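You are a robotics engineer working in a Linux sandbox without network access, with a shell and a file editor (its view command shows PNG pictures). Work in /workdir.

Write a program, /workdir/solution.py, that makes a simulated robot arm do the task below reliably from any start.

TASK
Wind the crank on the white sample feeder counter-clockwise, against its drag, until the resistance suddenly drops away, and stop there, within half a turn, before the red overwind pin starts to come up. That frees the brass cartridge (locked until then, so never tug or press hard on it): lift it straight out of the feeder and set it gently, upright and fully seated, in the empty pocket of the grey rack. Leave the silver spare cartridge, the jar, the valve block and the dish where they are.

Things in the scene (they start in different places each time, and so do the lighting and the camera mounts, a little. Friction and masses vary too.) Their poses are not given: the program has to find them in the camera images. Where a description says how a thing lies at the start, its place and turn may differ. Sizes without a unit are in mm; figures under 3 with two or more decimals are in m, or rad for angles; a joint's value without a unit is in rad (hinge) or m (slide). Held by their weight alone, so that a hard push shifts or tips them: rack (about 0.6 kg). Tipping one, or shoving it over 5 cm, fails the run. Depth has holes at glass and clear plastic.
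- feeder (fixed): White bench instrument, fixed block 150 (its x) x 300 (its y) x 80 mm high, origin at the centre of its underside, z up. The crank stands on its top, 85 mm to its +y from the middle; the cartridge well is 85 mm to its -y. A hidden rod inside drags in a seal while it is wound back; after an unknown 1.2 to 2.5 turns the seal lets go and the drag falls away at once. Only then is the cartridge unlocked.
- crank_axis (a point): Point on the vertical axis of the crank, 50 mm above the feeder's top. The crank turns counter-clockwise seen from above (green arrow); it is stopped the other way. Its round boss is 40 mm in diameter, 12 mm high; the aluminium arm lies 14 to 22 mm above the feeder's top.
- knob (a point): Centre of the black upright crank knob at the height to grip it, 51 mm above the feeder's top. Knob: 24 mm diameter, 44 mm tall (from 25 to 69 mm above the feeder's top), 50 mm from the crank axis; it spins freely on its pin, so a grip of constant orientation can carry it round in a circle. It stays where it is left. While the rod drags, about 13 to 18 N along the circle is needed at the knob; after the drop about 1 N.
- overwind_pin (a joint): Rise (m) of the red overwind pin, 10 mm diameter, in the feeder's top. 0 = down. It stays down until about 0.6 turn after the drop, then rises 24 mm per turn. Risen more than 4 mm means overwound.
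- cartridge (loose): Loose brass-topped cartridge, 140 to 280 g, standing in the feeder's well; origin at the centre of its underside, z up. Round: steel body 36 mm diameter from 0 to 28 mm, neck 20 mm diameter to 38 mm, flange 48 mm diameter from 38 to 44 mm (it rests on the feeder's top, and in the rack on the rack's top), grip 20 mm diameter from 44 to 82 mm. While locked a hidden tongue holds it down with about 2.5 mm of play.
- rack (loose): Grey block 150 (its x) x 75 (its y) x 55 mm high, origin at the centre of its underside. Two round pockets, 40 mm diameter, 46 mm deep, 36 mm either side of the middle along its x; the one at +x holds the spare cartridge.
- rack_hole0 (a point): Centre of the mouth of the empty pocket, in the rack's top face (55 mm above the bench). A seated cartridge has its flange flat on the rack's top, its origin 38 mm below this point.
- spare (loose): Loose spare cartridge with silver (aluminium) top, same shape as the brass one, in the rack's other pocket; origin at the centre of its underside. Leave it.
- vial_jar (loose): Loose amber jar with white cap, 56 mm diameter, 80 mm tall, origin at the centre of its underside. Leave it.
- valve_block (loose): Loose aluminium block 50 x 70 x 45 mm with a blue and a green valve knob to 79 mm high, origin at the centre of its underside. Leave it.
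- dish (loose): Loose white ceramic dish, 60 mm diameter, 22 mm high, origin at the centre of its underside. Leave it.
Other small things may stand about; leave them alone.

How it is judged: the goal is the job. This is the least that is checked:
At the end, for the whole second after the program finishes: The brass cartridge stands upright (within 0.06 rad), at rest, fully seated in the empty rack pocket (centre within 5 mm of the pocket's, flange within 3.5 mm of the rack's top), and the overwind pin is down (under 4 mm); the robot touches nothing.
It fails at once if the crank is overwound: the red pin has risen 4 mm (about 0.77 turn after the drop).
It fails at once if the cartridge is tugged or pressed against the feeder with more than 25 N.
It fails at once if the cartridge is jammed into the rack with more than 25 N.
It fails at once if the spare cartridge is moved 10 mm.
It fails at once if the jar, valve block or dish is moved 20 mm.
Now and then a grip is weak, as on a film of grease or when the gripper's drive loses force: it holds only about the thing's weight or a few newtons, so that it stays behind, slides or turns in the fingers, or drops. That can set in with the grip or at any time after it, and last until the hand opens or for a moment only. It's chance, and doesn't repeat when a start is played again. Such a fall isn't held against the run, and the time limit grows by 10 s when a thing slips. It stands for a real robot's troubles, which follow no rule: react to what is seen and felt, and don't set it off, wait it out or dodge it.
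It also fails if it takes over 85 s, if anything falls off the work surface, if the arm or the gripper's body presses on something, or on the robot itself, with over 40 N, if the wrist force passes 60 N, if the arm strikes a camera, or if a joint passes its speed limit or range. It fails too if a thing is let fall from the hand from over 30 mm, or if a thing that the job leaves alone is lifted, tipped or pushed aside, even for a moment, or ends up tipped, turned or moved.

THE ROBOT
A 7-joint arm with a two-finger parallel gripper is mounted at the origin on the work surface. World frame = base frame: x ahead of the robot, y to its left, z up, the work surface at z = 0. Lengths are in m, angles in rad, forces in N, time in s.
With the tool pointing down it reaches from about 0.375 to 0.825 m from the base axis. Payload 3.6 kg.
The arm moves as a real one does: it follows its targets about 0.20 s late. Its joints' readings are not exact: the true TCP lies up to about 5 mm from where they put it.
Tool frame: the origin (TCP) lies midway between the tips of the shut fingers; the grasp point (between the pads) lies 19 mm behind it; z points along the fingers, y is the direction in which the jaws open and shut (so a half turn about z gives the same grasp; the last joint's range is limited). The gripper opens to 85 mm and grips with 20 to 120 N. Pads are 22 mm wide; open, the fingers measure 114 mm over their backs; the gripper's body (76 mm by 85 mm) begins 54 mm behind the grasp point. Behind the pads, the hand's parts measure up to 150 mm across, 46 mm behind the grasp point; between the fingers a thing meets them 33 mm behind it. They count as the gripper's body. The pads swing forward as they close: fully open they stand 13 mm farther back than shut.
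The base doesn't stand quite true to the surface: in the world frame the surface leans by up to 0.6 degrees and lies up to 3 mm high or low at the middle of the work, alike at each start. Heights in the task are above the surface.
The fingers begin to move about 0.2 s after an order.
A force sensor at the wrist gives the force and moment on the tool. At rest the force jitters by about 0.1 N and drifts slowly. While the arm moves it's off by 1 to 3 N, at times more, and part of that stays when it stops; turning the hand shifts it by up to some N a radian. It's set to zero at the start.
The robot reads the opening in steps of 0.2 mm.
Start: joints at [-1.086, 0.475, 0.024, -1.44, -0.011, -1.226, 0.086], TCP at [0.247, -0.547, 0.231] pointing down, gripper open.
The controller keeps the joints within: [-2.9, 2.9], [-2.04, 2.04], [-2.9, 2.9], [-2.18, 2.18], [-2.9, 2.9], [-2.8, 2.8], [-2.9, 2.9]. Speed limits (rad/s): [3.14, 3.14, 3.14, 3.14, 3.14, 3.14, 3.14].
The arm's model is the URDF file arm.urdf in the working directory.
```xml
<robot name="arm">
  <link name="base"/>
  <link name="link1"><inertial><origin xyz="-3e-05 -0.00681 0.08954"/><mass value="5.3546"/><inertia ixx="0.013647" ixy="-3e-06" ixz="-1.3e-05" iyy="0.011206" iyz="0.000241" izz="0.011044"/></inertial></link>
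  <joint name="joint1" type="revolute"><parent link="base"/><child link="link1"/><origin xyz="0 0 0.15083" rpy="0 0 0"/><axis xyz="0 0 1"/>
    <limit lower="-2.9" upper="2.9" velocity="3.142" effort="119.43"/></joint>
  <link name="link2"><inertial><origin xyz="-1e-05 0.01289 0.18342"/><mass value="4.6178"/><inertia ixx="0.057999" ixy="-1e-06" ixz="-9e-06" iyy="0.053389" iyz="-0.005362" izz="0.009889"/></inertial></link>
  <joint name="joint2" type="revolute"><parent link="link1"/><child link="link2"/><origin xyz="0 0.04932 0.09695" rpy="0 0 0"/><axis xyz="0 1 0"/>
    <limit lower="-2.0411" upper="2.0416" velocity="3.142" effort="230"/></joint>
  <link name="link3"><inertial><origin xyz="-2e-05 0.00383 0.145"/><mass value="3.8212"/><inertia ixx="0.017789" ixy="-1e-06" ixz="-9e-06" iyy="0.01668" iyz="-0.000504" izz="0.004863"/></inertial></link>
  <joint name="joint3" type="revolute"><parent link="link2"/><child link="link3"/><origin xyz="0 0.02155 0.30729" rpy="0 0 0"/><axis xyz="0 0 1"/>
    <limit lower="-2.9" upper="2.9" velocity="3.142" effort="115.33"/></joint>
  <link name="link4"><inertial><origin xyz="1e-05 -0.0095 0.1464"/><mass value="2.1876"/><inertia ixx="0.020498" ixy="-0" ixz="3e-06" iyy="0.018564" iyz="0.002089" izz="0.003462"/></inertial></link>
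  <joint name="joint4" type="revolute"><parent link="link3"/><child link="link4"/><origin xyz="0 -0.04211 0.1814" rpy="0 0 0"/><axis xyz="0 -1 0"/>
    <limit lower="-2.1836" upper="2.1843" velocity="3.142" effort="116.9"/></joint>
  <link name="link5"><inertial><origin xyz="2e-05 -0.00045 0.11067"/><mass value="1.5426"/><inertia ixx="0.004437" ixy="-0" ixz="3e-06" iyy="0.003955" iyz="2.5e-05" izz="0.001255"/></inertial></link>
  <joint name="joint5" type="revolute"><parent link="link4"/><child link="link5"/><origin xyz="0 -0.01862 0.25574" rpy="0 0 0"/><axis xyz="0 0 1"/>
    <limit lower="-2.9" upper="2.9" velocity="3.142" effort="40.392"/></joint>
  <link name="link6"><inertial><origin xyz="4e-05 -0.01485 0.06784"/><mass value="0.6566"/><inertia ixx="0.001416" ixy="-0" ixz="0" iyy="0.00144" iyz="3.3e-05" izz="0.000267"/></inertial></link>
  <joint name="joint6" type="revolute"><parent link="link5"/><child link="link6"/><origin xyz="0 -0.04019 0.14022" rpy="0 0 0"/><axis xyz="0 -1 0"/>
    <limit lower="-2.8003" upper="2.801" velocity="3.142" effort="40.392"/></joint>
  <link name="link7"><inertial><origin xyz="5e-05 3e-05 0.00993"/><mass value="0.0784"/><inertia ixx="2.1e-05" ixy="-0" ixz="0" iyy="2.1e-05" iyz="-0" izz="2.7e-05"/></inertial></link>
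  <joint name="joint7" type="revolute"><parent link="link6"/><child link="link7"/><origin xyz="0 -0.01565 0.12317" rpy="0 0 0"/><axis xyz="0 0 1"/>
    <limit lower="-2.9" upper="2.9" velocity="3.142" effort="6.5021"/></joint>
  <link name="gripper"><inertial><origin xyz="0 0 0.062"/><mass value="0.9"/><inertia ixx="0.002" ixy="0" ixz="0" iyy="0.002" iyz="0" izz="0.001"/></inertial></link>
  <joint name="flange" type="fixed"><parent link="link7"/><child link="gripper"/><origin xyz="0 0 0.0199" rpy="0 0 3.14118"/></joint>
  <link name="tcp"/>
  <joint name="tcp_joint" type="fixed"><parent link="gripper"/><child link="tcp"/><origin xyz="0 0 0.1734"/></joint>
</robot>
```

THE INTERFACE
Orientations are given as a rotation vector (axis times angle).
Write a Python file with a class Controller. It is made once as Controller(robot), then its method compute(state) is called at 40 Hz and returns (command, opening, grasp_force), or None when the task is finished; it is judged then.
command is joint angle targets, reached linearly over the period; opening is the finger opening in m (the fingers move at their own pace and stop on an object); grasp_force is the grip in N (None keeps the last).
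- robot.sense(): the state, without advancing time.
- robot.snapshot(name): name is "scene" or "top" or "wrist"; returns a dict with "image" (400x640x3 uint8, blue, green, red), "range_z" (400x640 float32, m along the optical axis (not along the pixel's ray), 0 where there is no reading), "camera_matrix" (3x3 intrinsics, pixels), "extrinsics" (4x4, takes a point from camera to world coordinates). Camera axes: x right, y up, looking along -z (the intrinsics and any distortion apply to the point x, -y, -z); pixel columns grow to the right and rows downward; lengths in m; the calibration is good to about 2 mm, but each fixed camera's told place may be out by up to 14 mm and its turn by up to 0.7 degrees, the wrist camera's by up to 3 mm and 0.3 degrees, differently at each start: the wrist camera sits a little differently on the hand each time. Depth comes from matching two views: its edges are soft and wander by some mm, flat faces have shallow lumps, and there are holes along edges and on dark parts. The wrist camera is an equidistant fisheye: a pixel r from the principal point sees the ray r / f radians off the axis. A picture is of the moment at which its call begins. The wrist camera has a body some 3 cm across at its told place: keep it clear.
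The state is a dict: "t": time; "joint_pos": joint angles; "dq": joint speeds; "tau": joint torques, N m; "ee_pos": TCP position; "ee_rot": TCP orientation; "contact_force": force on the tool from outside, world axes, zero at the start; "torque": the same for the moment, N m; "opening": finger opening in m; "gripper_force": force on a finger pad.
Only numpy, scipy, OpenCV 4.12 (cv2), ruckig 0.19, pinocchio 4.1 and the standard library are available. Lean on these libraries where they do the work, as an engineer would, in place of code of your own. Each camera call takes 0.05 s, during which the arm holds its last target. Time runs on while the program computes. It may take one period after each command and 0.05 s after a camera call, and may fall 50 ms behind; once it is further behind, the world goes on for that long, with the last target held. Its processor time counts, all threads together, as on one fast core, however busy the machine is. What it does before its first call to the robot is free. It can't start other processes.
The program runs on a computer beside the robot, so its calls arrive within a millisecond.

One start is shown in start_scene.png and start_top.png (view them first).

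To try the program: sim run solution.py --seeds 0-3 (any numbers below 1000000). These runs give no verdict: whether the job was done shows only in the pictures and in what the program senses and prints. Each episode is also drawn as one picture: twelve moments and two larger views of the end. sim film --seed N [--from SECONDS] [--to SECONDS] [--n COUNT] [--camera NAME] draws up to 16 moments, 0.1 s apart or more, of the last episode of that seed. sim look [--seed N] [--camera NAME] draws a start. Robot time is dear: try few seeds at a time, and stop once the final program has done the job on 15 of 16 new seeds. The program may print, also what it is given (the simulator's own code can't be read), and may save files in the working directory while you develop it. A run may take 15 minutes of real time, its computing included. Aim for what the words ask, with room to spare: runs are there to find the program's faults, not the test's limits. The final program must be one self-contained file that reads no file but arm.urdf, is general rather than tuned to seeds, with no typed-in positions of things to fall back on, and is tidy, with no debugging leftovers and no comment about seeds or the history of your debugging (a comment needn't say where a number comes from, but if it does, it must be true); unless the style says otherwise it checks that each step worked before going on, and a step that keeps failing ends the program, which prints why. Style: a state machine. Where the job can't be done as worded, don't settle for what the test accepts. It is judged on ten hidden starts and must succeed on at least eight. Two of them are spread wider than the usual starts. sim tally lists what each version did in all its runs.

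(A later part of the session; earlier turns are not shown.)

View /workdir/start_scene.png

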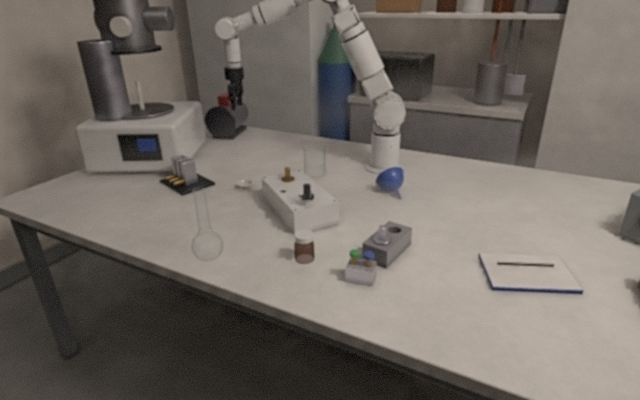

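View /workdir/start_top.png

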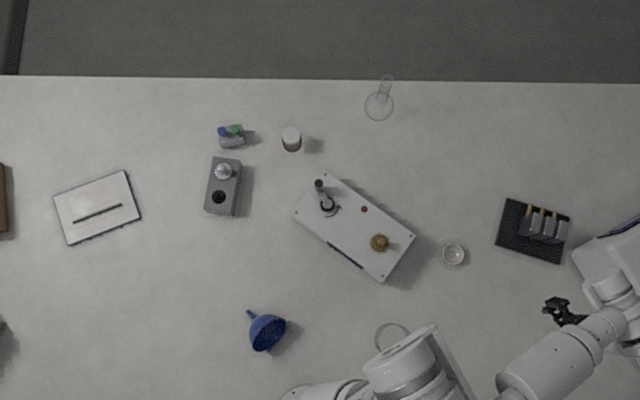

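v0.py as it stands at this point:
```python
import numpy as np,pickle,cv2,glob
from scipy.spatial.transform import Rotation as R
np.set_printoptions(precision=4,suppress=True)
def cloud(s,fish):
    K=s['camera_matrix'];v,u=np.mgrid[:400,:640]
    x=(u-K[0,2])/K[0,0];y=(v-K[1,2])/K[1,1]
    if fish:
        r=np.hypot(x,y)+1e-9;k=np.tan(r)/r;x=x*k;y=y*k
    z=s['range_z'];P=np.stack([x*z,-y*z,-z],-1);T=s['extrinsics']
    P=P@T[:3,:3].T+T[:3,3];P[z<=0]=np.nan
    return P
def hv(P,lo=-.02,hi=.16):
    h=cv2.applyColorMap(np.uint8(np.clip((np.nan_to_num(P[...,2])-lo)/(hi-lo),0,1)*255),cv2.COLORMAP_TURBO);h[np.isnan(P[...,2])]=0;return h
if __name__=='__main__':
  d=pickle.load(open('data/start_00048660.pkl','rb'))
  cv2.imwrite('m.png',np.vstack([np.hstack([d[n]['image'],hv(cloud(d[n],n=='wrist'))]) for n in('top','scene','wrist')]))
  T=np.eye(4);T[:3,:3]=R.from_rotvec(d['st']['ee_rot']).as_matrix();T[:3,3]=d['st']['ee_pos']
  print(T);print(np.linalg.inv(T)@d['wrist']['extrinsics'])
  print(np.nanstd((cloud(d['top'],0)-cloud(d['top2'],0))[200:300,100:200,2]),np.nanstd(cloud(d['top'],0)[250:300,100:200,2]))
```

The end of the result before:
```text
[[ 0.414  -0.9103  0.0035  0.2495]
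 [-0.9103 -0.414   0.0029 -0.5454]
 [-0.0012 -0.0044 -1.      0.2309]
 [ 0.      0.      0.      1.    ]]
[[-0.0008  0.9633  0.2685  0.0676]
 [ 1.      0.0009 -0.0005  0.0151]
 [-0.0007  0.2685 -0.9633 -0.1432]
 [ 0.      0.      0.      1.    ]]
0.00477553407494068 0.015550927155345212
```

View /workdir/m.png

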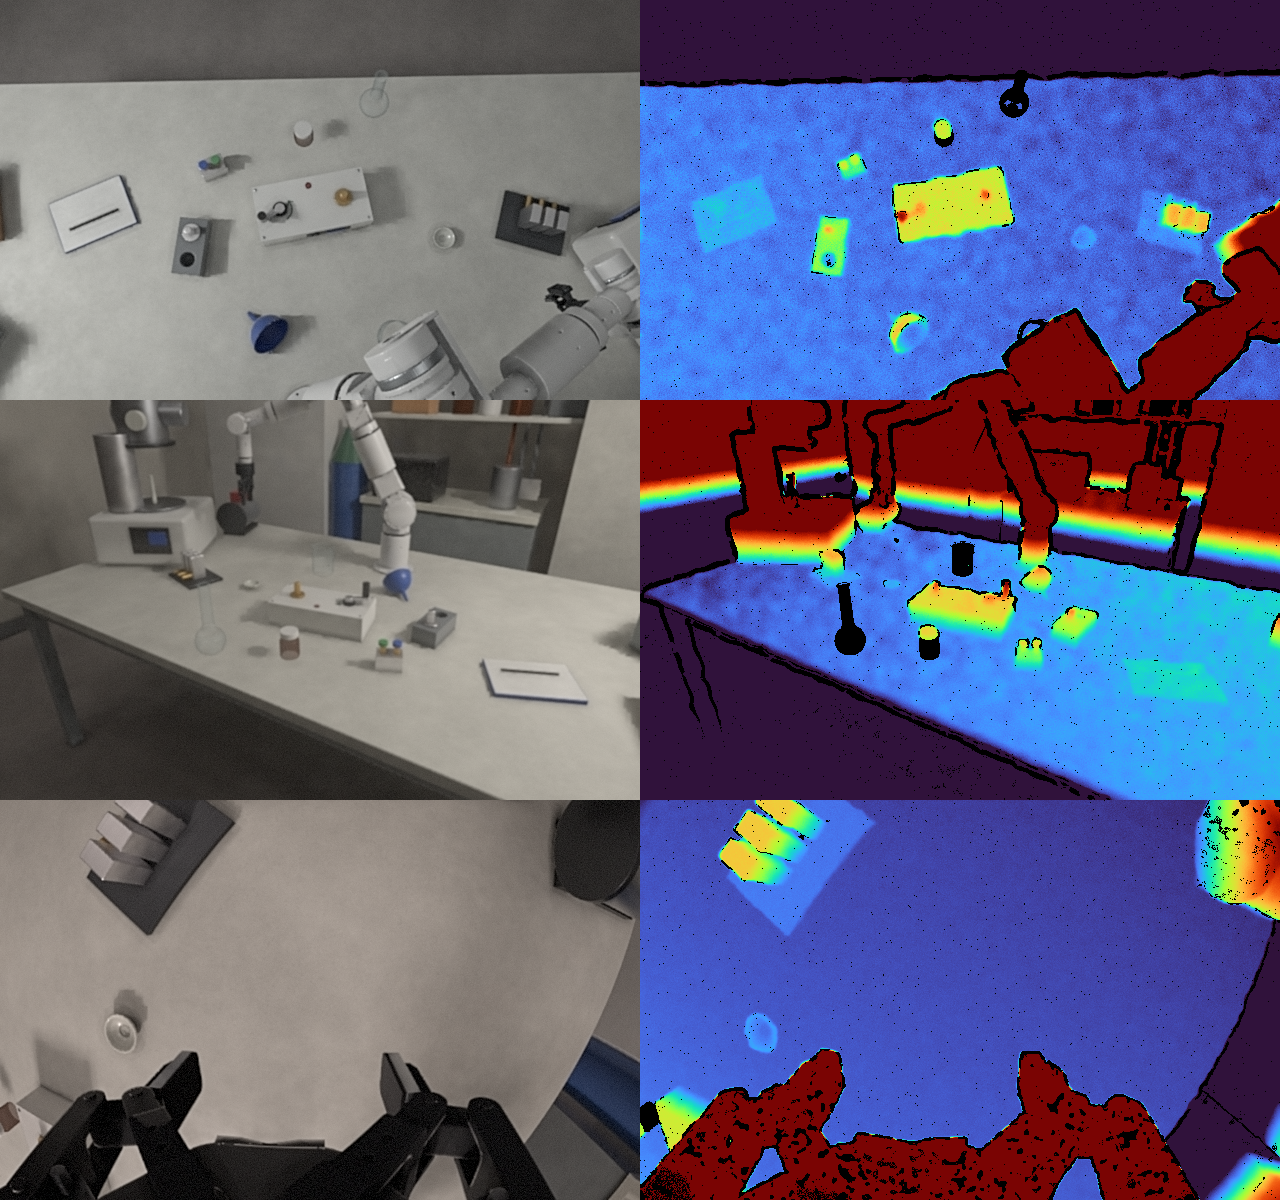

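```bash
cd /workdir; cat > base.py <<'E'
import cv2
import numpy as np
import pinocchio as pin
from ruckig import InputParameter, Ruckig, Trajectory
from scipy.spatial.transform import Rotation
cv2.setNumThreads(1)
DT=0.025
UP=np.array([0,0,1.])
def down(yaw):
    c,s=np.cos(yaw),np.sin(yaw)
    return np.array([[c,s,0],[s,-c,0],[0,0,-1.]])
def heading(a): return np.array([np.cos(a),np.sin(a),0.])
class View:
    def __init__(self, shot, fisheye):
        self.image=shot['image'];self.K=shot['camera_matrix'];self.fisheye=fisheye
        self.R=shot['extrinsics'][:3,:3]*[1,-1,-1];self.origin=shot['extrinsics'][:3,3]
        v,u=np.mgrid[:400,:640];K=self.K
        x=(u-K[0,2])/K[0,0];y=(v-K[1,2])/K[1,1]
        if fisheye:
            r=np.hypot(x,y)+1e-9;k=np.tan(r)/r;x=x*k;y=y*k
        z=shot['range_z']
        self.valid=z>0
        self.xyz=np.stack([x*z,y*z,z],-1)@self.R.T+self.origin
        self.points=self.xyz[self.valid]
def fit_plane(p,tols):
    A=np.c_[p[:,:2],np.ones(len(p))];c=np.array([0,0,np.median(p[:,2])])
    for t in tols:
        k=abs(A@c-p[:,2])<t
        c=np.linalg.lstsq(A[k],p[k,2],rcond=None)[0]
    return c
def find_block(p,h,size,cell=0.005):
    lo=np.array([0.1,-0.8]);shape=(200,320)
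    q=p[abs(h-size[2])<0.011]
    ij=np.round((q[:,:2]-lo)/cell).astype(int);ij=ij[((ij>=0)&(ij<shape)).all(1)]
    m=np.zeros(shape,np.float32);m[ij[:,0],ij[:,1]]=1
    n=int((np.hypot(*size[:2])/2+0.03)/cell)
    gx,gy=np.mgrid[-n:n+1,-n:n+1]*cell
    best=(-1,)
    for a in np.radians(np.arange(-90,90,4)):
        d=np.maximum(abs(gx*np.cos(a)+gy*np.sin(a))-size[0]/2,abs(-gx*np.sin(a)+gy*np.cos(a))-size[1]/2)
        i=d<0;o=(d>0.003)&(d<0.02)
        sc=cv2.filter2D(m,-1,(i/i.sum()-o/o.sum()).astype(np.float32),borderType=cv2.BORDER_CONSTANT)
        _,s,_,loc=cv2.minMaxLoc(sc)
        if s>best[0]: best=(s,lo+np.array(loc[::-1])*cell,a)
    return best
class Arm:
    def __init__(s,q):
        s.model=pin.buildModelFromUrdf('arm.urdf');s.data=s.model.createData();s.f=s.model.getFrameId('tcp')
        s.q=np.array(q);s.p,s.R=s.fk(s.q)
    def fk(s,q):
        pin.framesForwardKinematics(s.model,s.data,q);M=s.data.oMf[s.f];return M.translation.copy(),M.rotation.copy()
    def set(s,p,R):
        q=s.q.copy()
        for i in range(3):
            p0,R0=s.fk(q);e=np.r_[p-p0,pin.log3(R@R0.T)]
            J=pin.computeFrameJacobian(s.model,s.data,q,s.f,pin.LOCAL_WORLD_ALIGNED)
            Ji=J.T@np.linalg.inv(J@J.T+1e-5*np.eye(6))
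            n=np.zeros(7);n[2]=-0.02*q[2]
            q+=Ji@(e-J@n)+n
        s.q=q;s.p=np.array(p);s.R=R
    def move(s,p,R=None,v=0.45,a=1.0):
        R=s.R if R is None else R
        p0,R0=s.p.copy(),s.R.copy();w=pin.log3(R@R0.T)
        L=max(np.linalg.norm(p-p0),0.3*np.linalg.norm(w),1e-6)
        i=InputParameter(1);i.current_position=[0];i.target_position=[L];i.max_velocity=[v];i.max_acceleration=[a];i.max_jerk=[8*a]
        tr=Trajectory(1);Ruckig(1).calculate(i,tr)
        for t in np.arange(DT,tr.duration+DT,DT):
            u=tr.at_time(min(t,tr.duration))[0][0]/L
            s.set(p0+u*(p-p0),pin.exp3(w*u)@R0);yield
def coarse(shot):
    v=View(shot,False);p=v.points;r=np.hypot(p[:,0],p[:,1]);k=(r>.25)&(r<1.0)&(p[:,0]>0.1)&(p[:,2]>-.05);p=p[k];col=v.image[v.valid][k].astype(float)
    c=fit_plane(p[abs(p[:,2])<.04][::7],(.02,.01,.007))
    h=p[:,2]-p[:,:2]@c[:2]-c[2]
    F=find_block(p,h,(.15,.3,.08));K=find_block(p,h,(.15,.075,.055))
    return F,K
E
cat base.py > probe1.py; cat >> probe1.py <<'E'
import pickle,time
np.set_printoptions(precision=4,suppress=True,linewidth=150)
class Controller:
    def __init__(s,robot):
        s.r=robot;s.arm=Arm(robot.sense()['joint_pos']);s.g=s.run();s.op=.085;s.log=[];s.shots={}
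    def compute(s,st):
        s.st=st;s.log.append((st,s.arm.p.copy()))
        try: next(s.g)
        except StopIteration:
            pickle.dump((s.shots,s.log),open('data/p1_%s.pkl'%s.id,'wb'));return None
        return s.arm.q,s.op,40
    def wait(s,t):
        for _ in range(int(t/DT)): yield
    def snap(s,n):
        yield from s.wait(.6)
        s.shots[n]=(s.r.snapshot('wrist'),s.st);print(n,s.st['t'],s.st['ee_pos']-s.arm.p,s.st['contact_force'],s.st['joint_pos'])
    def run(s):
        top=s.r.snapshot('top');s.shots['top']=(top,s.st);s.id=int(top['image'].sum())%10**4
        t=time.time();F,K=coarse(top);print(s.id,F,K,time.time()-t)
        yield
        print(s.st['t'])
        a=s.arm;R=down(K[2]);x=R[:,0]
        f=np.r_[F[1],.08];k=np.r_[K[1],.055];fy=heading(F[2]+np.pi/2)
        yield from a.move(a.p+[0,0,.08])
        yield from a.move(f+UP*.18-.01*x,R);yield from s.snap('feeder')
        yield from a.move(f-fy*.085+UP*.09-.03*x,R);yield from s.snap('cart')
        yield from a.move(f-fy*.085+UP*.065,R);yield from s.snap('cart2')
        yield from a.move(a.p+[0,0,.04])
        yield from a.move(f+fy*.085+UP*.11-.02*x,R);yield from s.snap('crank')
        h=k-.036*heading(K[2])
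        yield from a.move(h+UP*.13-.03*x,R);yield from s.snap('rack')
        yield from a.move(h+UP*.06-.03*x,R);yield from s.snap('rack2')
        yield from a.move(h+UP*.06,R);yield from s.snap('rack3')
        s.op=0;yield from s.wait(1);yield from s.snap('shut')
E
sim run probe1.py --seeds 0-2
```

```text
seed 0: ran (15.59 s, 0.24 s of it while the program computed)
  peaks (forces smoothed over 0.04 s; joint_speed as a share of its limit): {'wrist_N': 2.1, 'joint_speed': 0.28}
  printed:
    8660 (0.9041708111763, array([ 0.56, -0.01]), np.float64(0.17453292519943295)) (0.7922467589378357, array([0.46 , 0.315]), np.float64(-0.10471975511965978)) 0.4890761375427246
    0.3167
    feeder 3.5667 [-0.0001 -0.0002  0.0002] [-3.2129 -0.9403  0.0399] [-0.0508  0.338   0.1596 -1.5691 -0.0559 -1.2384  0.2239]
    cart 5.0417 [0.0002 0.0003 0.0002] [-3.1515 -1.0709 -0.1465] [-0.104   0.439   0.0315 -1.6693 -0.0153 -1.0332  0.0368]
    cart2 6.2167 [ 0.0002 -0.0007  0.0001] [-3.0915 -0.9875 -0.0466] [-0.1014  0.5192  0.025  -1.61   -0.0146 -1.0113  0.0344]
    crank 8.3667 [-0. -0. -0.] [-2.946  -1.1279  0.0295] [ 0.2138  0.382   0.0206 -1.7018 -0.0083 -1.0582  0.3428]
    rack 10.1917 [ 0.0003 -0.0003  0.    ] [-2.7935 -0.8607  0.2614] [ 0.7286  0.3415  0.0588 -1.776  -0.0235 -1.0245  0.9016]
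    rack2 11.4917 [0.0001 0.0001 0.0002] [-3.1694 -0.9037  0.0191] [ 0.7571  0.4338  0.023  -1.8499 -0.0128 -0.8577  0.8915]
    rack3 12.6167 [-0.0004  0.0004  0.    ] [-2.7805 -0.9657  0.1313] [ 0.7193  0.4699  0.0168 -1.7894 -0.0098 -0.8823  0.8448]
    shut 14.2417 [ 0.0001 -0.0001  0.    ] [-3.0227 -0.8903  0.1494] [ 0.7181  0.47    0.0168 -1.7892 -0.0098 -0.8824  0.8448]
seed 1: ran (15.67 s, 0.27 s of it while the program computed)
  peaks (forces smoothed over 0.04 s; joint_speed as a share of its limit): {'wrist_N': 2.02, 'joint_speed': 0.26}
  printed:
    6889 (0.9043739438056946, array([ 0.545, -0.025]), np.float64(-0.03490658503988659)) (0.8120805621147156, array([0.525, 0.35 ]), np.float64(-0.17453292519943295)) 0.4379768371582031
    0.3417
    feeder 3.5667 [-0.0001 -0.0002  0.0001] [ 0.8633  1.9278 -0.1648] [-0.0737  0.311   0.1529 -1.6077 -0.0496 -1.2262  0.2643]
    cart 5.0417 [0.0002 0.0007 0.0002] [0.8316 1.9136 0.1979] [-0.13    0.3889  0.0227 -1.7495 -0.0099 -1.0032  0.07  ]
    cart2 6.2167 [ 0.0002 -0.0002  0.0001] [0.6153 2.1251 0.0044] [-0.1324  0.4696  0.0201 -1.6949 -0.0105 -0.9762  0.0671]
    crank 8.3667 [ 0.     -0.0002  0.0003] [0.7998 1.7415 0.2727] [ 0.182   0.382   0.0309 -1.7004 -0.013  -1.0591  0.3927]
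    rack 10.2667 [ 0.0002 -0.0004  0.    ] [ 1.071  1.689 -0.058] [ 0.7009  0.4778  0.0623 -1.5618 -0.0324 -1.1029  0.9463]
    rack2 11.5667 [0.0001 0.0001 0.0002] [ 0.9648  1.7204 -0.0653] [ 0.7279  0.558   0.024  -1.6323 -0.0156 -0.9511  0.9323]
    rack3 12.6917 [-0.0005  0.0007  0.    ] [0.7882 1.985  0.4219] [ 0.6933  0.5934  0.0195 -1.569  -0.0133 -0.9792  0.8905]
    shut 14.3167 [-0.0001 -0.0001 -0.    ] [0.7855 1.8237 0.0162] [ 0.6914  0.5935  0.02   -1.5689 -0.0133 -0.9796  0.8905]
seed 2: ran (15.57 s, 0.23 s of it while the program computed)
  peaks (forces smoothed over 0.04 s; joint_speed as a share of its limit): {'wrist_N': 2.17, 'joint_speed': 0.25}
  printed:
    5301 (0.9043614864349365, array([ 0.565, -0.01 ]), np.float64(-0.17453292519943295)) (0.7865166068077087, array([0.62 , 0.335]), np.float64(-0.03490658503988659)) 0.4326906204223633
    0.3
    feeder 3.575 [-0.0001 -0.0002  0.0001] [0.0499 0.646  0.2405] [-0.05    0.348   0.1574 -1.5546 -0.0566 -1.243   0.1523]
    cart 5.05 [0.0002 0.0007 0.0002] [-0.2051  0.7783  0.0429] [-0.1045  0.3986  0.0214 -1.7344 -0.0095 -1.0086 -0.0457]
    cart2 6.225 [ 0.0002 -0.0004  0.0001] [-0.0882  0.7941  0.1602] [-0.1013  0.4783  0.0196 -1.6801 -0.0108 -0.9821 -0.0419]
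    crank 8.375 [ 0.     -0.0003  0.0001] [-0.1889  0.6901  0.0199] [ 0.19    0.4411  0.032  -1.6084 -0.0153 -1.0922  0.2621]
    rack 10.175 [ 0.0002 -0.0005  0.0001] [-0.0486  0.736  -0.1325] [ 0.5836  0.5989  0.055  -1.3559 -0.0337 -1.1876  0.6775]
    rack2 11.475 [0.0001 0.0001 0.0002] [-0.2477  0.4593  0.3479] [ 0.6053  0.6687  0.0199 -1.4282 -0.0143 -1.0445  0.6634]
    rack3 12.6 [-0.001   0.0018  0.    ] [-0.0956  0.2856 -0.1751] [ 0.5802  0.7145  0.0224 -1.3413 -0.0163 -1.0856  0.6372]
    shut 14.225 [-0.0001  0.0001 -0.    ] [-0.0766  0.5462  0.1106] [ 0.5775  0.7147  0.0225 -1.3411 -0.0163 -1.0861  0.6372]
seed 0 drawn, picture: /workdir/pics/film_5_0.png
seed 1 drawn, picture: /workdir/pics/film_5_1.png
seed 2 drawn, picture: /workdir/pics/film_5_2.png
3 run
```

```bash
cd /workdir; cat > v1.py <<'E'
from v0 import *
S,L=pickle.load(open('data/p1_8660.pkl','rb'))
f=lambda ns:np.vstack([np.hstack([S[n][0]['image'],hv(cloud(S[n][0],1),0,.16)]) for n in ns])
cv2.imwrite('m.png',f(('feeder','cart','crank')));cv2.imwrite('m2.png',f(('rack','rack2','shut')))
E
python3 v1.py
```

View /workdir/m.png

View /workdir/m2.png

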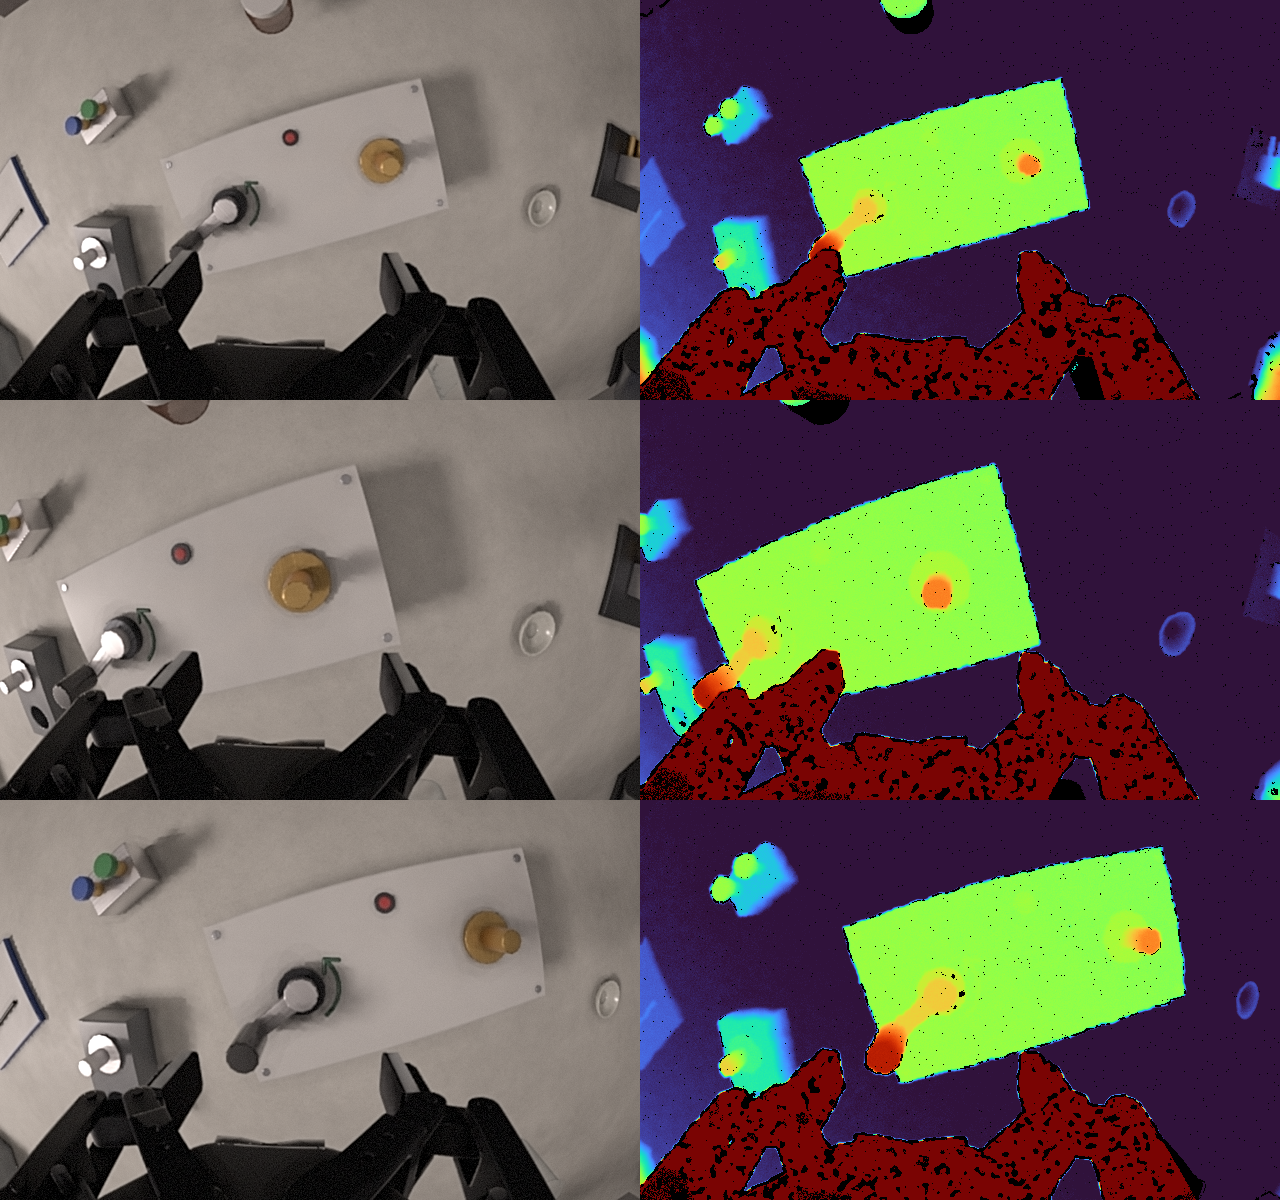

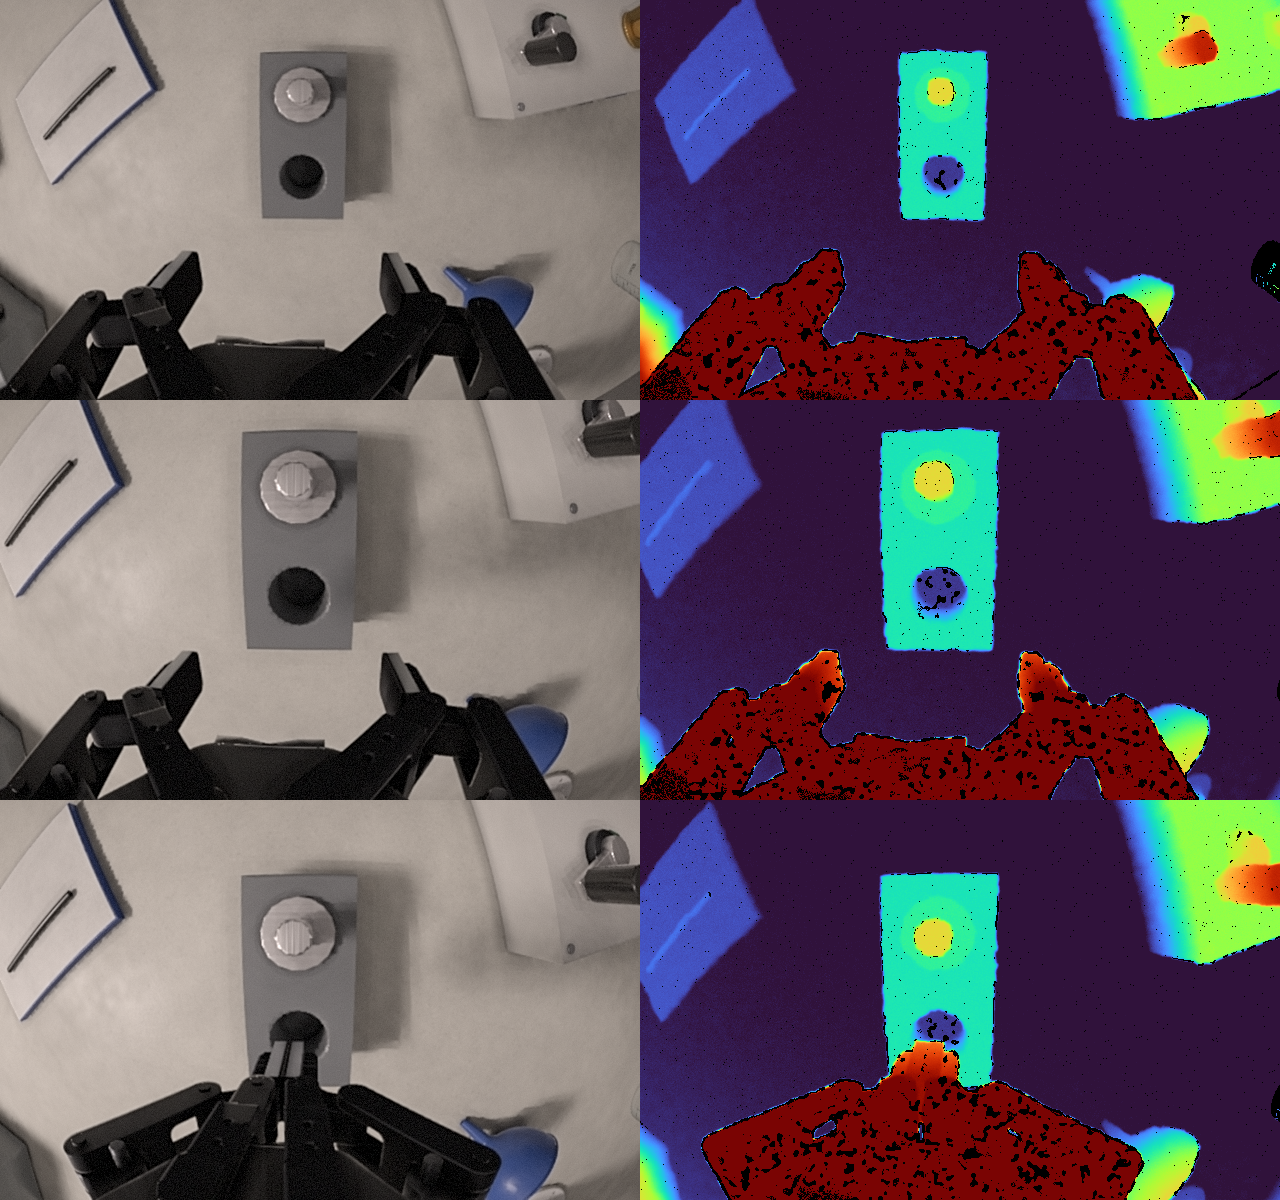

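```bash
cd /workdir; cat > v2.py <<'E'
from v0 import *
rows=[]
for f in sorted(glob.glob('data/p1_*')):
    S,L=pickle.load(open(f,'rb'))
    z=lambda n,x,y:cv2.resize(S[n][0]['image'][y-55:y+55,x-55:x+55],None,fx=3,fy=3,interpolation=cv2.INTER_CUBIC)
    rows.append(np.hstack([z('rack2',298,196),z('rack',300,180),z('cart',298,185),z('cart2',298,215)]))
    hsv=cv2.cvtColor(S['cart'][0]['image'],cv2.COLOR_BGR2HSV);print(hsv[185,260:340:6].T)
cv2.imwrite('m.png',np.vstack(rows))
for st,p in L[100:150:2]: print(round(st['t'],3),p*1000,(st['ee_pos']-L[125][1])*1000,st['contact_force'])
for st,p in L[-70::4]: print(round(st['t'],3),st['opening'],st['gripper_force'])
E
python3 v2.py; python3 -c "import matplotlib; print('mpl')"
```

View /workdir/m.png

```text
[[ 11  11  13  16  16  15  13  13  13  12  16  16  16  10]
 [ 30  32  53 138 139 134 132 156 149 135 145 145 142  37]
 [178 174 154 140 139 135 154 142 144 128  95 102  95 103]]
[[  6   6   8   6   8   8   8  10  14  14  14  14  12   9]
 [ 22  21  23  21  23  23  24  40  90 112 111 103  80  42]
 [171 174 169 172 169 164 158 146 130 130 113  97  86  98]]
[[ 13  13  17  17  15  17  17  17  16  16  17  17  14  12]
 [ 30  51 133 125 106 130 132 125 134 143 153 146  49  29]
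 [159 144 142 143 149 143 143 147 110  82  85  96  99 116]]
2.792 [545.3809 -17.2964 260.7911] [-28.5337 -50.0527   7.5241] [-2.232   0.1604 -0.8342]
2.842 [548.0295 -12.5692 260.3428] [-21.0988 -36.6935   6.3155] [-2.589  -0.7395 -0.0322]
2.892 [549.4758  -9.9881 260.098 ] [-15.2636 -24.6989   5.2147] [-2.4528 -0.5461  0.2052]
2.942 [549.9906  -9.0693 260.0109] [-10.688  -15.4677   4.325 ] [-1.9216  0.3825 -0.2425]
2.992 [550.0548  -8.9547 260.    ] [-7.2264 -8.7605  3.6662] [-2.7403 -0.7728 -0.173 ]
3.042 [550.0548  -8.9547 260.    ] [-4.7368 -4.3027  3.2562] [-2.7304 -0.1578  0.2393]
3.092 [550.0548  -8.9547 260.    ] [-3.0742 -1.654   2.949 ] [-2.7628  0.1201  0.0949]
3.142 [550.0548  -8.9547 260.    ] [-2.0189 -0.2533  2.4829] [-2.889  -0.8763 -0.0921]
3.192 [550.0548  -8.9547 260.    ] [-1.3376  0.3505  1.9902] [-2.9283 -1.109  -0.1148]
3.242 [550.0548  -8.9547 260.    ] [-0.8815  0.5157  1.5533] [-3.0021 -0.9647 -0.0099]
3.292 [550.0548  -8.9547 260.    ] [-0.5871  0.4609  1.1758] [-3.1057 -0.9216 -0.0875]
3.342 [550.0548  -8.9547 260.    ] [-0.3892  0.3097  0.8706] [-3.0683 -1.0743 -0.0956]
3.392 [550.0548  -8.9547 260.    ] [-0.2554  0.1518  0.6288] [-3.099  -1.0232  0.0749]
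3.442 [550.0548  -8.9547 260.    ] [-0.1686  0.004   0.4449] [-3.1299 -0.9378 -0.0251]
3.492 [550.0548  -8.9547 260.    ] [-0.1109 -0.0985  0.3066] [-3.2287 -0.8064  0.0324]
3.542 [550.0548  -8.9547 260.    ] [-0.0739 -0.1697  0.2067] [-3.1722 -0.9043 -0.0837]
3.642 [550.0539  -8.9687 259.9846] [-0.0312 -0.2228  0.0854] [-3.2039 -0.9677 -0.1359]
3.692 [550.0311  -9.3322 259.5837] [-0.0185 -0.2245  0.0504] [-3.1675 -0.8713 -0.134 ]
3.742 [549.9449 -10.7026 258.0727] [-0.0186 -0.2474  0.0088] [-3.297  -0.9259  0.0115]
3.792 [549.7603 -13.6389 254.8347] [-0.137  -0.3941 -0.1738] [-3.0138 -0.8373  0.1928]
3.842 [549.4703 -18.2533 249.7465] [-0.5892 -0.9348 -0.8019] [-3.1268 -0.6568  0.1633]
3.892 [549.0748 -24.5455 242.8081] [-0.8968 -2.2316 -1.8768] [-3.0123 -0.377  -0.1139]
3.942 [548.5759 -32.4828 234.0556] [ 0.1856 -4.5502 -3.5874] [-3.1134 -0.0677  0.5603]
3.992 [547.9998 -41.6479 223.9493] [ 1.7639 -8.0723 -7.4066] [-2.9108  0.1884  1.2377]
4.042 [547.3884 -51.3738 213.2246] [  1.5504 -12.6307 -13.3911] [-3.0038 -0.2793  0.9978]
12.467 0.085064 0.0
12.567 0.085064 0.0
12.717 0.085064 0.0
12.817 0.085064 0.0
12.917 0.07936 0.0
13.017 0.06572 0.0
13.117 0.051088 0.0
13.217 0.035712 0.0
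13.317 0.019592000000000002 0.0
13.417 0.004216 0.0
13.517 0.0 0.0
13.617 0.0 0.0
13.717 0.0 0.0
13.817 0.0 0.0
13.917 0.0 0.0
14.017 0.0 0.0
14.117 0.0 0.0
14.217 0.0 0.0
Traceback (most recent call last):
  File "<string>", line 1, in <module>
    import matplotlib; print('mpl')
    ^^^^^^^^^^^^^^^^^
ModuleNotFoundError: No module named 'matplotlib'
```

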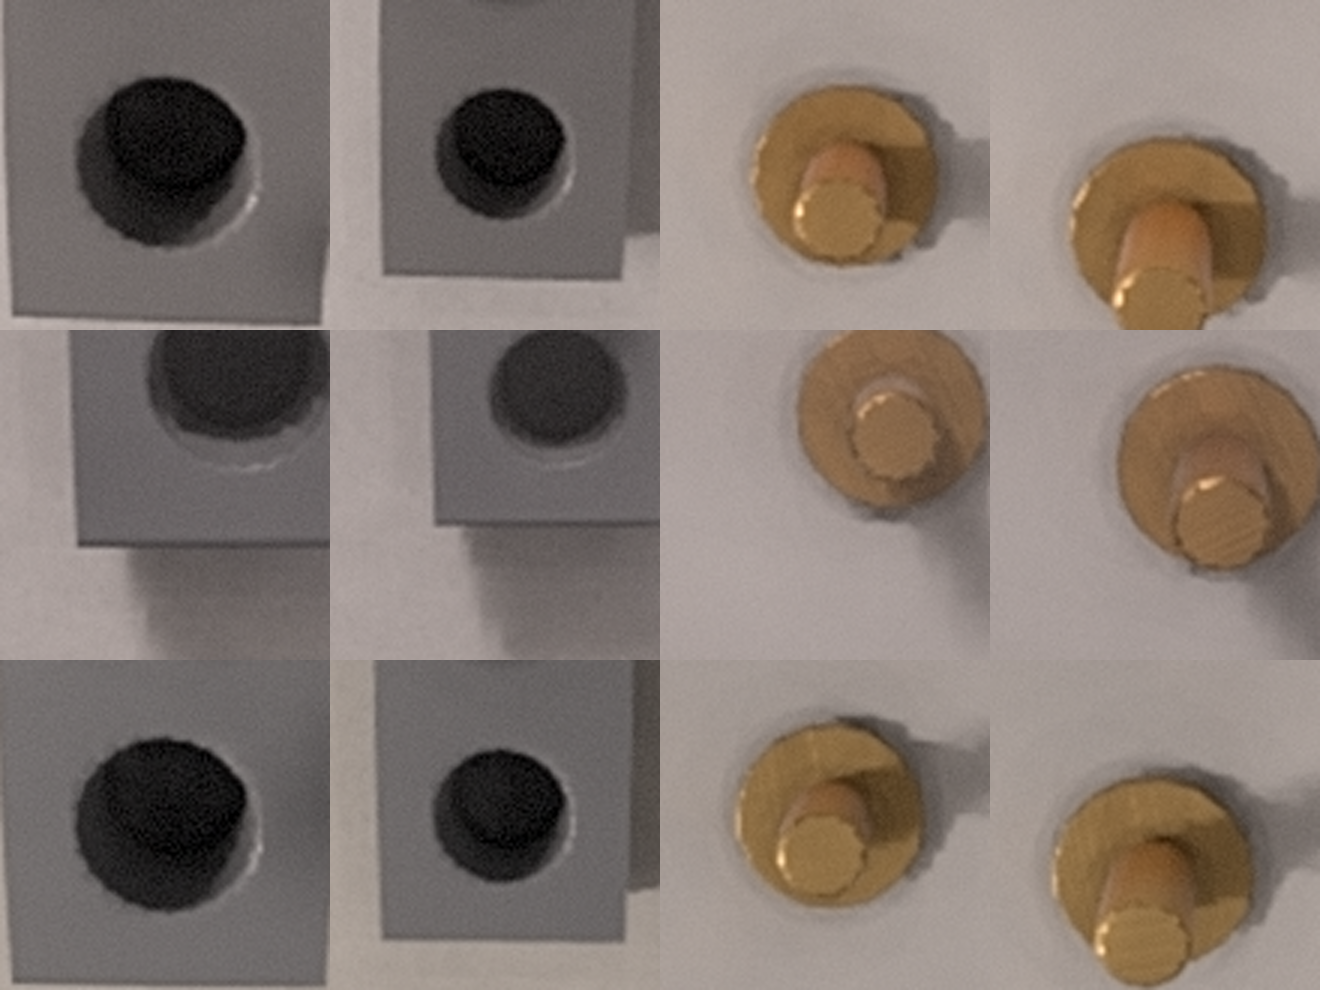

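```bash
cd /workdir; cat > head.py <<'E'
"""Wind the feeder's crank until its drag drops, then move the brass cartridge to the rack."""
from dataclasses import dataclass
from functools import lru_cache

import cv2
import numpy as np
import pinocchio as pin
from ruckig import InputParameter, Ruckig, Trajectory
from scipy.optimize import least_squares

cv2.setNumThreads(1)

DT = 0.025
TURN = 2 * np.pi
UP = np.array([0.0, 0.0, 1.0])

FEEDER_SIZE = (0.150, 0.300, 0.080)
STATION_Y = 0.085           # crank axis (+) and well (-) along the feeder's y
CRANK_RADIUS = 0.050
KNOB_DIAMETER = 0.024
KNOB_TOP = 0.069            # above the feeder's top
KNOB_GRIP = 0.051
RACK_SIZE = (0.150, 0.075, 0.055)
POCKET_X = 0.036            # spare (+) and empty pocket (-) along the rack's x
POCKET_RADIUS = 0.020

# The cartridge; heights are from its underside.
BODY_RADIUS, GRIP_RADIUS, FLANGE_RADIUS = 0.018, 0.010, 0.024
BODY_TOP, FLANGE_BOTTOM, FLANGE_TOP, GRIP_TOP = 0.028, 0.038, 0.044, 0.082

PAD_DEPTH = 0.019           # grasp point behind the TCP
OPEN = 0.085


# ---------------------------------------------------------------- geometry

def unit(v):
    return v / np.linalg.norm(v)


def level(v):
    return v * [1.0, 1.0, 0.0]


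def heading(angle):
    return np.array([np.cos(angle), np.sin(angle), 0.0])


def bearing(v):
    return np.arctan2(v[1], v[0])


def wrap(angle):
    return (angle + np.pi) % TURN - np.pi


def frame(z, x):
    """Rotation with the given z axis and its x axis as near to x as possible."""
    y = unit(np.cross(z, x))
    return np.column_stack([np.cross(y, z), y, z])


def fit_plane(points, tolerances):
    """A point on, and the normal of, the near-level plane that most points lie in."""
    design = np.column_stack([points[:, :2], np.ones(len(points))])
    coef = np.array([0.0, 0.0, np.quantile(points[:, 2], 0.5, method="nearest")])
    for tolerance in tolerances:
        near = abs(design @ coef - points[:, 2]) < tolerance
        coef = np.linalg.lstsq(design[near], points[near, 2], rcond=None)[0]
    return points[near].mean(0), unit(np.array([-coef[0], -coef[1], 1.0]))


def box_distance(x, y, yaw, size):
    """Signed distance from the outline of a centred rectangle turned by yaw."""
    c, s = np.cos(yaw), np.sin(yaw)
    return np.maximum(abs(c * x + s * y) - size[0] / 2, abs(c * y - s * x) - size[1] / 2)


@dataclass
class Block:
    """The feeder or the rack, placed by the middle of its top face."""
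    top: np.ndarray
    axes: np.ndarray
    size: tuple

    @property
    def normal(self):
        return self.axes[:, 2]

    def point(self, x, y, z=0.0):
        return self.top + self.axes @ [x, y, z]

    def local(self, points):
        return (points - self.top) @ self.axes

    def reversed(self):
        return Block(self.top, self.axes * [-1, -1, 1], self.size)


# -------------------------------------------------------------- perception

@lru_cache
def pixel_rays(shape, fx, fy, cx, cy, fisheye):
    """Each pixel's ray, scaled to unit depth (x right, y down, z ahead)."""
    rows, cols = np.indices(shape)
    x, y = (cols - cx) / fx, (rows - cy) / fy
    if fisheye:
        angle = np.maximum(np.hypot(x, y), 1e-9)
        x, y = x * np.tan(angle) / angle, y * np.tan(angle) / angle
    return np.dstack([x, y, np.ones(shape)])


class View:
    """One picture with a world point for each pixel."""

    def __init__(self, shot, fisheye):
        k = shot["camera_matrix"]
        self.image, self.fisheye = shot["image"], fisheye
        self.focal, self.principal = np.diag(k)[:2], k[:2, 2]
        self.origin = shot["extrinsics"][:3, 3]
        self.axes = shot["extrinsics"][:3, :3] * [1, -1, -1]
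        depth = shot["range_z"]
        rays = pixel_rays(depth.shape, *self.focal, *self.principal, fisheye)
        self.xyz = (rays * depth[..., None]) @ self.axes.T + self.origin
        self.valid = depth > 0
        self.hsv = cv2.cvtColor(cv2.GaussianBlur(self.image, (3, 3), 0), cv2.COLOR_BGR2HSV)
        self.brass = cv2.inRange(self.hsv, (9, 80, 40), (28, 255, 255)) > 0

    def sample(self, channel, points):
        """Values of an image channel where a 2-D array of world points is seen."""
        local = (points - self.origin) @ self.axes
        xy = local[..., :2] / local[..., 2:]
        if self.fisheye:
            r = np.maximum(np.linalg.norm(xy, axis=-1, keepdims=True), 1e-9)
            xy = xy * np.arctan(r) / r
        pixels = (xy * self.focal + self.principal).astype(np.float32)
        return cv2.remap(channel.astype(np.float32), pixels, None, cv2.INTER_LINEAR)


def match_block(points, bench, size):
    """Coarse pose of a block: the best match of its top face among points of its height."""
    cell, corner, shape = 0.005, np.array([0.0, -0.9]), (200, 360)
    origin, normal = bench
    at_height = points[abs((points - origin) @ normal - size[2]) < 0.011]
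    index = np.round((at_height[:, :2] - corner) / cell).astype(int)
    grid = np.zeros(shape, np.float32)
    grid[tuple(index[((index >= 0) & (index < shape)).all(1)].T)] = 1
    n = int((np.hypot(*size[:2]) / 2 + 0.03) / cell)
    x, y = np.mgrid[-n:n + 1, -n:n + 1] * cell
    matches = []
    for yaw in np.radians(np.arange(-90, 90, 4)):
        distance = box_distance(x, y, yaw, size)
        face, border = distance < 0, (distance > 0.003) & (distance < 0.02)
        kernel = np.float32(face / face.sum() - border / border.sum())
        scores = cv2.filter2D(grid, -1, kernel, borderType=cv2.BORDER_CONSTANT)
        _, score, _, place = cv2.minMaxLoc(scores)
        matches.append((score, place[::-1], yaw))
    score, place, yaw = max(matches)
    if score < 0.5:
        return None
    top = np.append(corner + cell * np.array(place), 0.0)
    top[2] = size[2]
    return Block(top, frame(UP, heading(yaw)), size)


def survey(view):
    """Coarse poses of the feeder and the rack from the top camera, or None."""
    points = view.xyz[view.valid]
    reach = np.hypot(points[:, 0], points[:, 1])
    points = points[(reach > 0.25) & (reach < 1.0) & (points[:, 0] > 0) & (abs(points[:, 2]) < 0.2)]
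    bench = fit_plane(points[abs(points[:, 2]) < 0.04][::7], (0.02, 0.01, 0.007))
    feeder, rack = (match_block(points, bench, size) for size in (FEEDER_SIZE, RACK_SIZE))
    if feeder is None or rack is None:
        return None

    def around(cloud, place, radius):
        return cloud[np.linalg.norm(cloud[:, :2] - place[:2], axis=1) < radius]

    brass = view.xyz[view.valid & view.brass]
    feeder = max(feeder, feeder.reversed(),
                 key=lambda b: len(around(brass, b.point(0, -STATION_Y), 0.035)))
    rack = max(rack, rack.reversed(),
               key=lambda b: around(points, b.point(POCKET_X, 0), 0.018)[:, 2].sum())
    return feeder, rack


def refine_block(view, block):
    """Fit a block's top face, plane and outline, to the depth image; None if it won't fit."""
    local = block.local(view.xyz)
    outside = box_distance(local[..., 0], local[..., 1], 0.0, block.size)
    inner = view.valid & (outside < -0.005) & (abs(local[..., 2]) < 0.02)
    if inner.sum() < 1000:
        return None
    origin, normal = fit_plane(view.xyz[inner][::3], (0.004, 0.002, 0.001))
    height = (view.xyz - origin) @ normal
    face = view.valid & (outside < 0.04) & (abs(height) < 0.004)
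    face = cv2.morphologyEx(np.uint8(face), cv2.MORPH_CLOSE, np.ones((3, 3)))
    contours, _ = cv2.findContours(face, cv2.RETR_EXTERNAL, cv2.CHAIN_APPROX_NONE)
    cols, rows = max(contours, key=cv2.contourArea)[:, 0].T
    hidden = cv2.dilate(np.uint8(view.valid & (height > 0.008)), np.ones((13, 13))) > 0
    edge = block.local(view.xyz[rows, cols][(view.valid & ~hidden)[rows, cols]])
    if len(edge) < 150:
        return None
    pose = np.zeros(4)  # x, y, yaw, and the margin that the soft edges add all round
    for scale in (0.01, 0.001):
        fit = least_squares(
            lambda p: box_distance(edge[:, 0] - p[0], edge[:, 1] - p[1], p[2], block.size) - p[3],
            pose, loss="cauchy", f_scale=scale, x_scale=[1, 1, 10, 1],
            bounds=([-0.05, -0.05, -0.3, -0.003], [0.05, 0.05, 0.3, 0.003]))
        pose = fit.x
    if np.median(abs(fit.fun)) > 0.002:
        return None
    top = block.point(*pose[:2])
    top = top - UP * ((top - origin) @ normal)
    return Block(top, frame(normal, block.axes @ heading(pose[2])), block.size)


def fit_rim(view, channel, centre, normal, radius, search=0.004):
    """Centre of the circular edge of known radius, in a known plane, near a first guess."""
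    cell = 0.00025
    n, m = round(radius / cell) + 3, round(search / cell)
    axes = frame(normal, view.axes[:, 0])
    y, x = np.mgrid[-n - m:n + m + 1, -n - m:n + m + 1] * cell
    patch = view.sample(channel, centre + x[..., None] * axes[:, 0] + y[..., None] * axes[:, 1])
    patch = cv2.GaussianBlur(patch, (0, 0), 1.5)
    r = np.maximum(np.hypot(x, y), cell)
    gy, gx = np.gradient(patch)
    edges = np.sqrt(abs(gx * x + gy * y) / r)  # the root gives faint stretches of rim a say
    ring = np.exp(-0.5 * ((r - radius) / cell) ** 2)[m:-m, m:-m]
    scores = cv2.matchTemplate(np.float32(edges), np.float32(ring), cv2.TM_CCORR)
    return centre + axes[:, :2] @ (np.array(cv2.minMaxLoc(scores)[3]) - m) * cell


def find_knob(view, feeder):
    """The knob's grip point, from its top face; None if that isn't seen."""
    local = feeder.local(view.xyz[view.valid])
    off_track = np.hypot(local[:, 0], local[:, 1] - STATION_Y) - CRANK_RADIUS
    cap = local[(abs(off_track) < 0.018) & (abs(local[:, 2] - KNOB_TOP) < 0.004), :2]
    if len(cap) < 60:
        return None
    cap = cap[np.linalg.norm(cap - np.median(cap, axis=0), axis=1) < 0.018]
    return feeder.point(*cap.mean(0), KNOB_GRIP) if len(cap) >= 60 else None
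E
cat > t1.py <<'E'
from head import *
import pickle,glob,time
np.set_printoptions(precision=2,suppress=True,linewidth=170)
for f in sorted(glob.glob('data/p1_*')):
    S,L=pickle.load(open(f,'rb'));print(f)
    F,K=survey(View(S['top'][0],False));print(F.top*1e3,bearing(F.axes[:,0]),K.top*1e3,bearing(K.axes[:,0]))
    for n in('feeder','cart','cart2','crank'):
        t=time.process_time();v=View(S[n][0],True);t1=time.process_time();b=refine_block(v,F);t2=time.process_time()
        k=find_knob(v,b);c=fit_rim(v,v.hsv[...,1],b.point(0,-.085,.005),b.normal,.024)
        boss=fit_rim(v,v.hsv[...,2],b.point(0,.085,.012),b.normal,.02)
        l=b.local(v.xyz[v.valid&v.brass]);cap=l[(abs(l[:,2]-.044)<.004)&(l[:,1]<0)]
        print(n,b.top*1e3,b.normal[:2]*1e3,'%.4f'%bearing(b.axes[:,0]),'knob',None if k is None else (k*1e3,round(np.hypot(*(b.local(k)[:2]-[0,.085]))*1e3,1)),'cart',b.local(c)*1e3,cap.mean(0)*1e3,'boss',b.local(boss)*1e3,'%.3f %.3f'%(t1-t,t2-t1))
    for n in('rack','rack2','rack3'):
        v=View(S[n][0],True);b=refine_block(v,K);c=fit_rim(v,v.hsv[...,2],b.point(-.036,0),b.normal,.02)
        print(n,b.top*1e3,b.normal[:2]*1e3,'%.4f'%bearing(b.axes[:,0]),b.local(c)*1e3,c*1e3)
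E
OMP_NUM_THREADS=1 python3 t1.py
```

```text
data/p1_5301.pkl
[565. -10.  80.] -0.17453292519943295 [620. 335.  55.] -0.03490658503988659
feeder [544.79 -12.8   74.35] [ 9.93 -7.4 ] -0.1683 knob (array([608.75,  80.12, 125.4 ]), np.float64(50.1)) cart [  0.81 -85.4    5.  ] [  1.35 -84.33  43.46] boss [ 1.06 84.64 12.  ] 0.019 0.043
cart [545.25 -12.74  74.51] [ 8.54 -7.99] -0.1689 knob (array([608.23,  78.51, 125.71]), np.float64(48.9)) cart [  0.56 -85.43   5.  ] [  1.26 -84.84  43.76] boss [ 0.51 86.83 12.  ] 0.009 0.035
cart2 [545.51 -12.57  74.68] [ 8.73 -8.21] -0.1683 knob (array([609.32,  78.83, 125.88]), np.float64(49.8)) cart [  0.56 -85.43   5.  ] [  1.55 -85.33  43.72] boss [ 0.5  85.07 12.  ] 0.009 0.038
crank [545.15 -13.5   74.48] [ 9.74 -6.07] -0.1714 knob (array([609.42,  80.32, 125.43]), np.float64(50.4)) cart [  0.82 -83.63   5.  ] [  1.09 -83.03  43.37] boss [ 1.02 84.89 12.  ] 0.009 0.036
rack [602.7  333.5   50.53] [ 7.65 -1.84] -0.0646 [-36.26   0.49   0.  ] [566.54 336.33  50.81]
rack2 [602.83 333.74  50.64] [ 9.37 -2.57] -0.0631 [-35.76   0.26   0.  ] [567.16 336.25  50.98]
rack3 [602.87 333.53  50.85] [10.8  -3.42] -0.0654 [-36.01   0.25   0.  ] [566.96 336.13  51.25]
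data/p1_6889.pkl
[545. -25.  80.] -0.03490658503988659 [525. 350.  55.] -0.17453292519943295
feeder [547.7  -41.05  74.08] [ 10.14 -11.43] -0.0480 knob (array([554.96,  92.01, 126.54]), np.float64(48.8)) cart [  0.53 -84.82   5.  ] [  1.23 -83.67  43.72] boss [ 1.58 83.54 12.  ] 0.011 0.037
cart [548.38 -41.14  74.8 ] [  9.17 -12.12] -0.0476 knob (array([554.78,  90.64, 127.35]), np.float64(47.5)) cart [ -0.25 -84.97   5.  ] [  0.67 -85.05  43.96] boss [ 0.98 80.84 12.  ] 0.011 0.032
cart2 [548.01 -41.02  75.09] [  9.64 -12.26] -0.0469 knob (array([554.88,  89.84, 127.64]), np.float64(46.6)) cart [  0.22 -85.28   5.  ] [  1.78 -85.03  43.9 ] boss [ 0.68 84.41 12.  ] 0.010 0.036
crank [548.75 -41.9   74.04] [10.54 -9.64] -0.0476 knob (array([555.83,  91.36, 126.26]), np.float64(48.9)) cart [  0.13 -84.01   5.  ] [  0.96 -82.7   43.54] boss [ 0.03 85.25 12.  ] 0.010 0.035
rack [530.68 331.45  50.99] [ 7.86 -1.35] -0.1752 [-35.5    0.25   0.  ] [495.77 337.89  51.28]
rack2 [529.37 331.43  51.29] [ 9.6  -2.69] -0.1729 [-33.75  -0.01  -0.  ] [496.12 337.23  51.63]
rack3 [531.49 331.08  51.38] [ 9.52 -4.13] -0.1743 [-35.75   0.     0.  ] [496.28 337.28  51.74]
data/p1_8660.pkl
[560. -10.  80.] 0.17453292519943295 [460. 315.  55.] -0.10471975511965978
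feeder [546.17  -8.71  77.37] [  9.68 -14.21] 0.1804 knob (array([510.8 , 115.55, 130.49]), np.float64(46.2)) cart [  0.69 -84.42   5.  ] [  1.77 -83.3   43.31] boss [ 1.28 82.28 12.  ] 0.007 0.023
cart [546.11  -9.01  77.74] [  9.66 -15.  ] 0.1815 knob (array([505.62, 111.3 , 130.95]), np.float64(45.4)) cart [  0.41 -85.38   5.  ] [  0.9  -85.14  43.59] boss [ 0.45 85.65 12.  ] 0.007 0.021
cart2 [546.3   -9.52  77.83] [  9.85 -14.94] 0.1823 knob None cart [  0.48 -85.14   5.  ] [  1.55 -85.43  43.47] boss [ 4.04 87.19 12.  ] 0.006 0.020
crank [546.53  -8.99  76.47] [ 10.89 -12.45] 0.1814 knob (array([505.7 , 113.56, 129.45]), np.float64(47.4)) cart [  0.67 -83.63   5.  ] [  0.94 -82.44  43.21] boss [ 0.58 84.31 12.  ] 0.007 0.022
rack [442.62 315.89  54.19] [10.37 -7.84] -0.1165 [-35.75   0.25   0.  ] [407.15 320.3   54.6 ]
rack2 [443.09 315.29  53.97] [ 8.88 -8.89] -0.1141 [-35.75   0.25   0.  ] [407.6  319.61  54.32]
rack3 [443.33 315.31  54.18] [ 9.33 -7.44] -0.1163 [-36.     0.25  -0.  ] [407.6  319.73  54.54]
```

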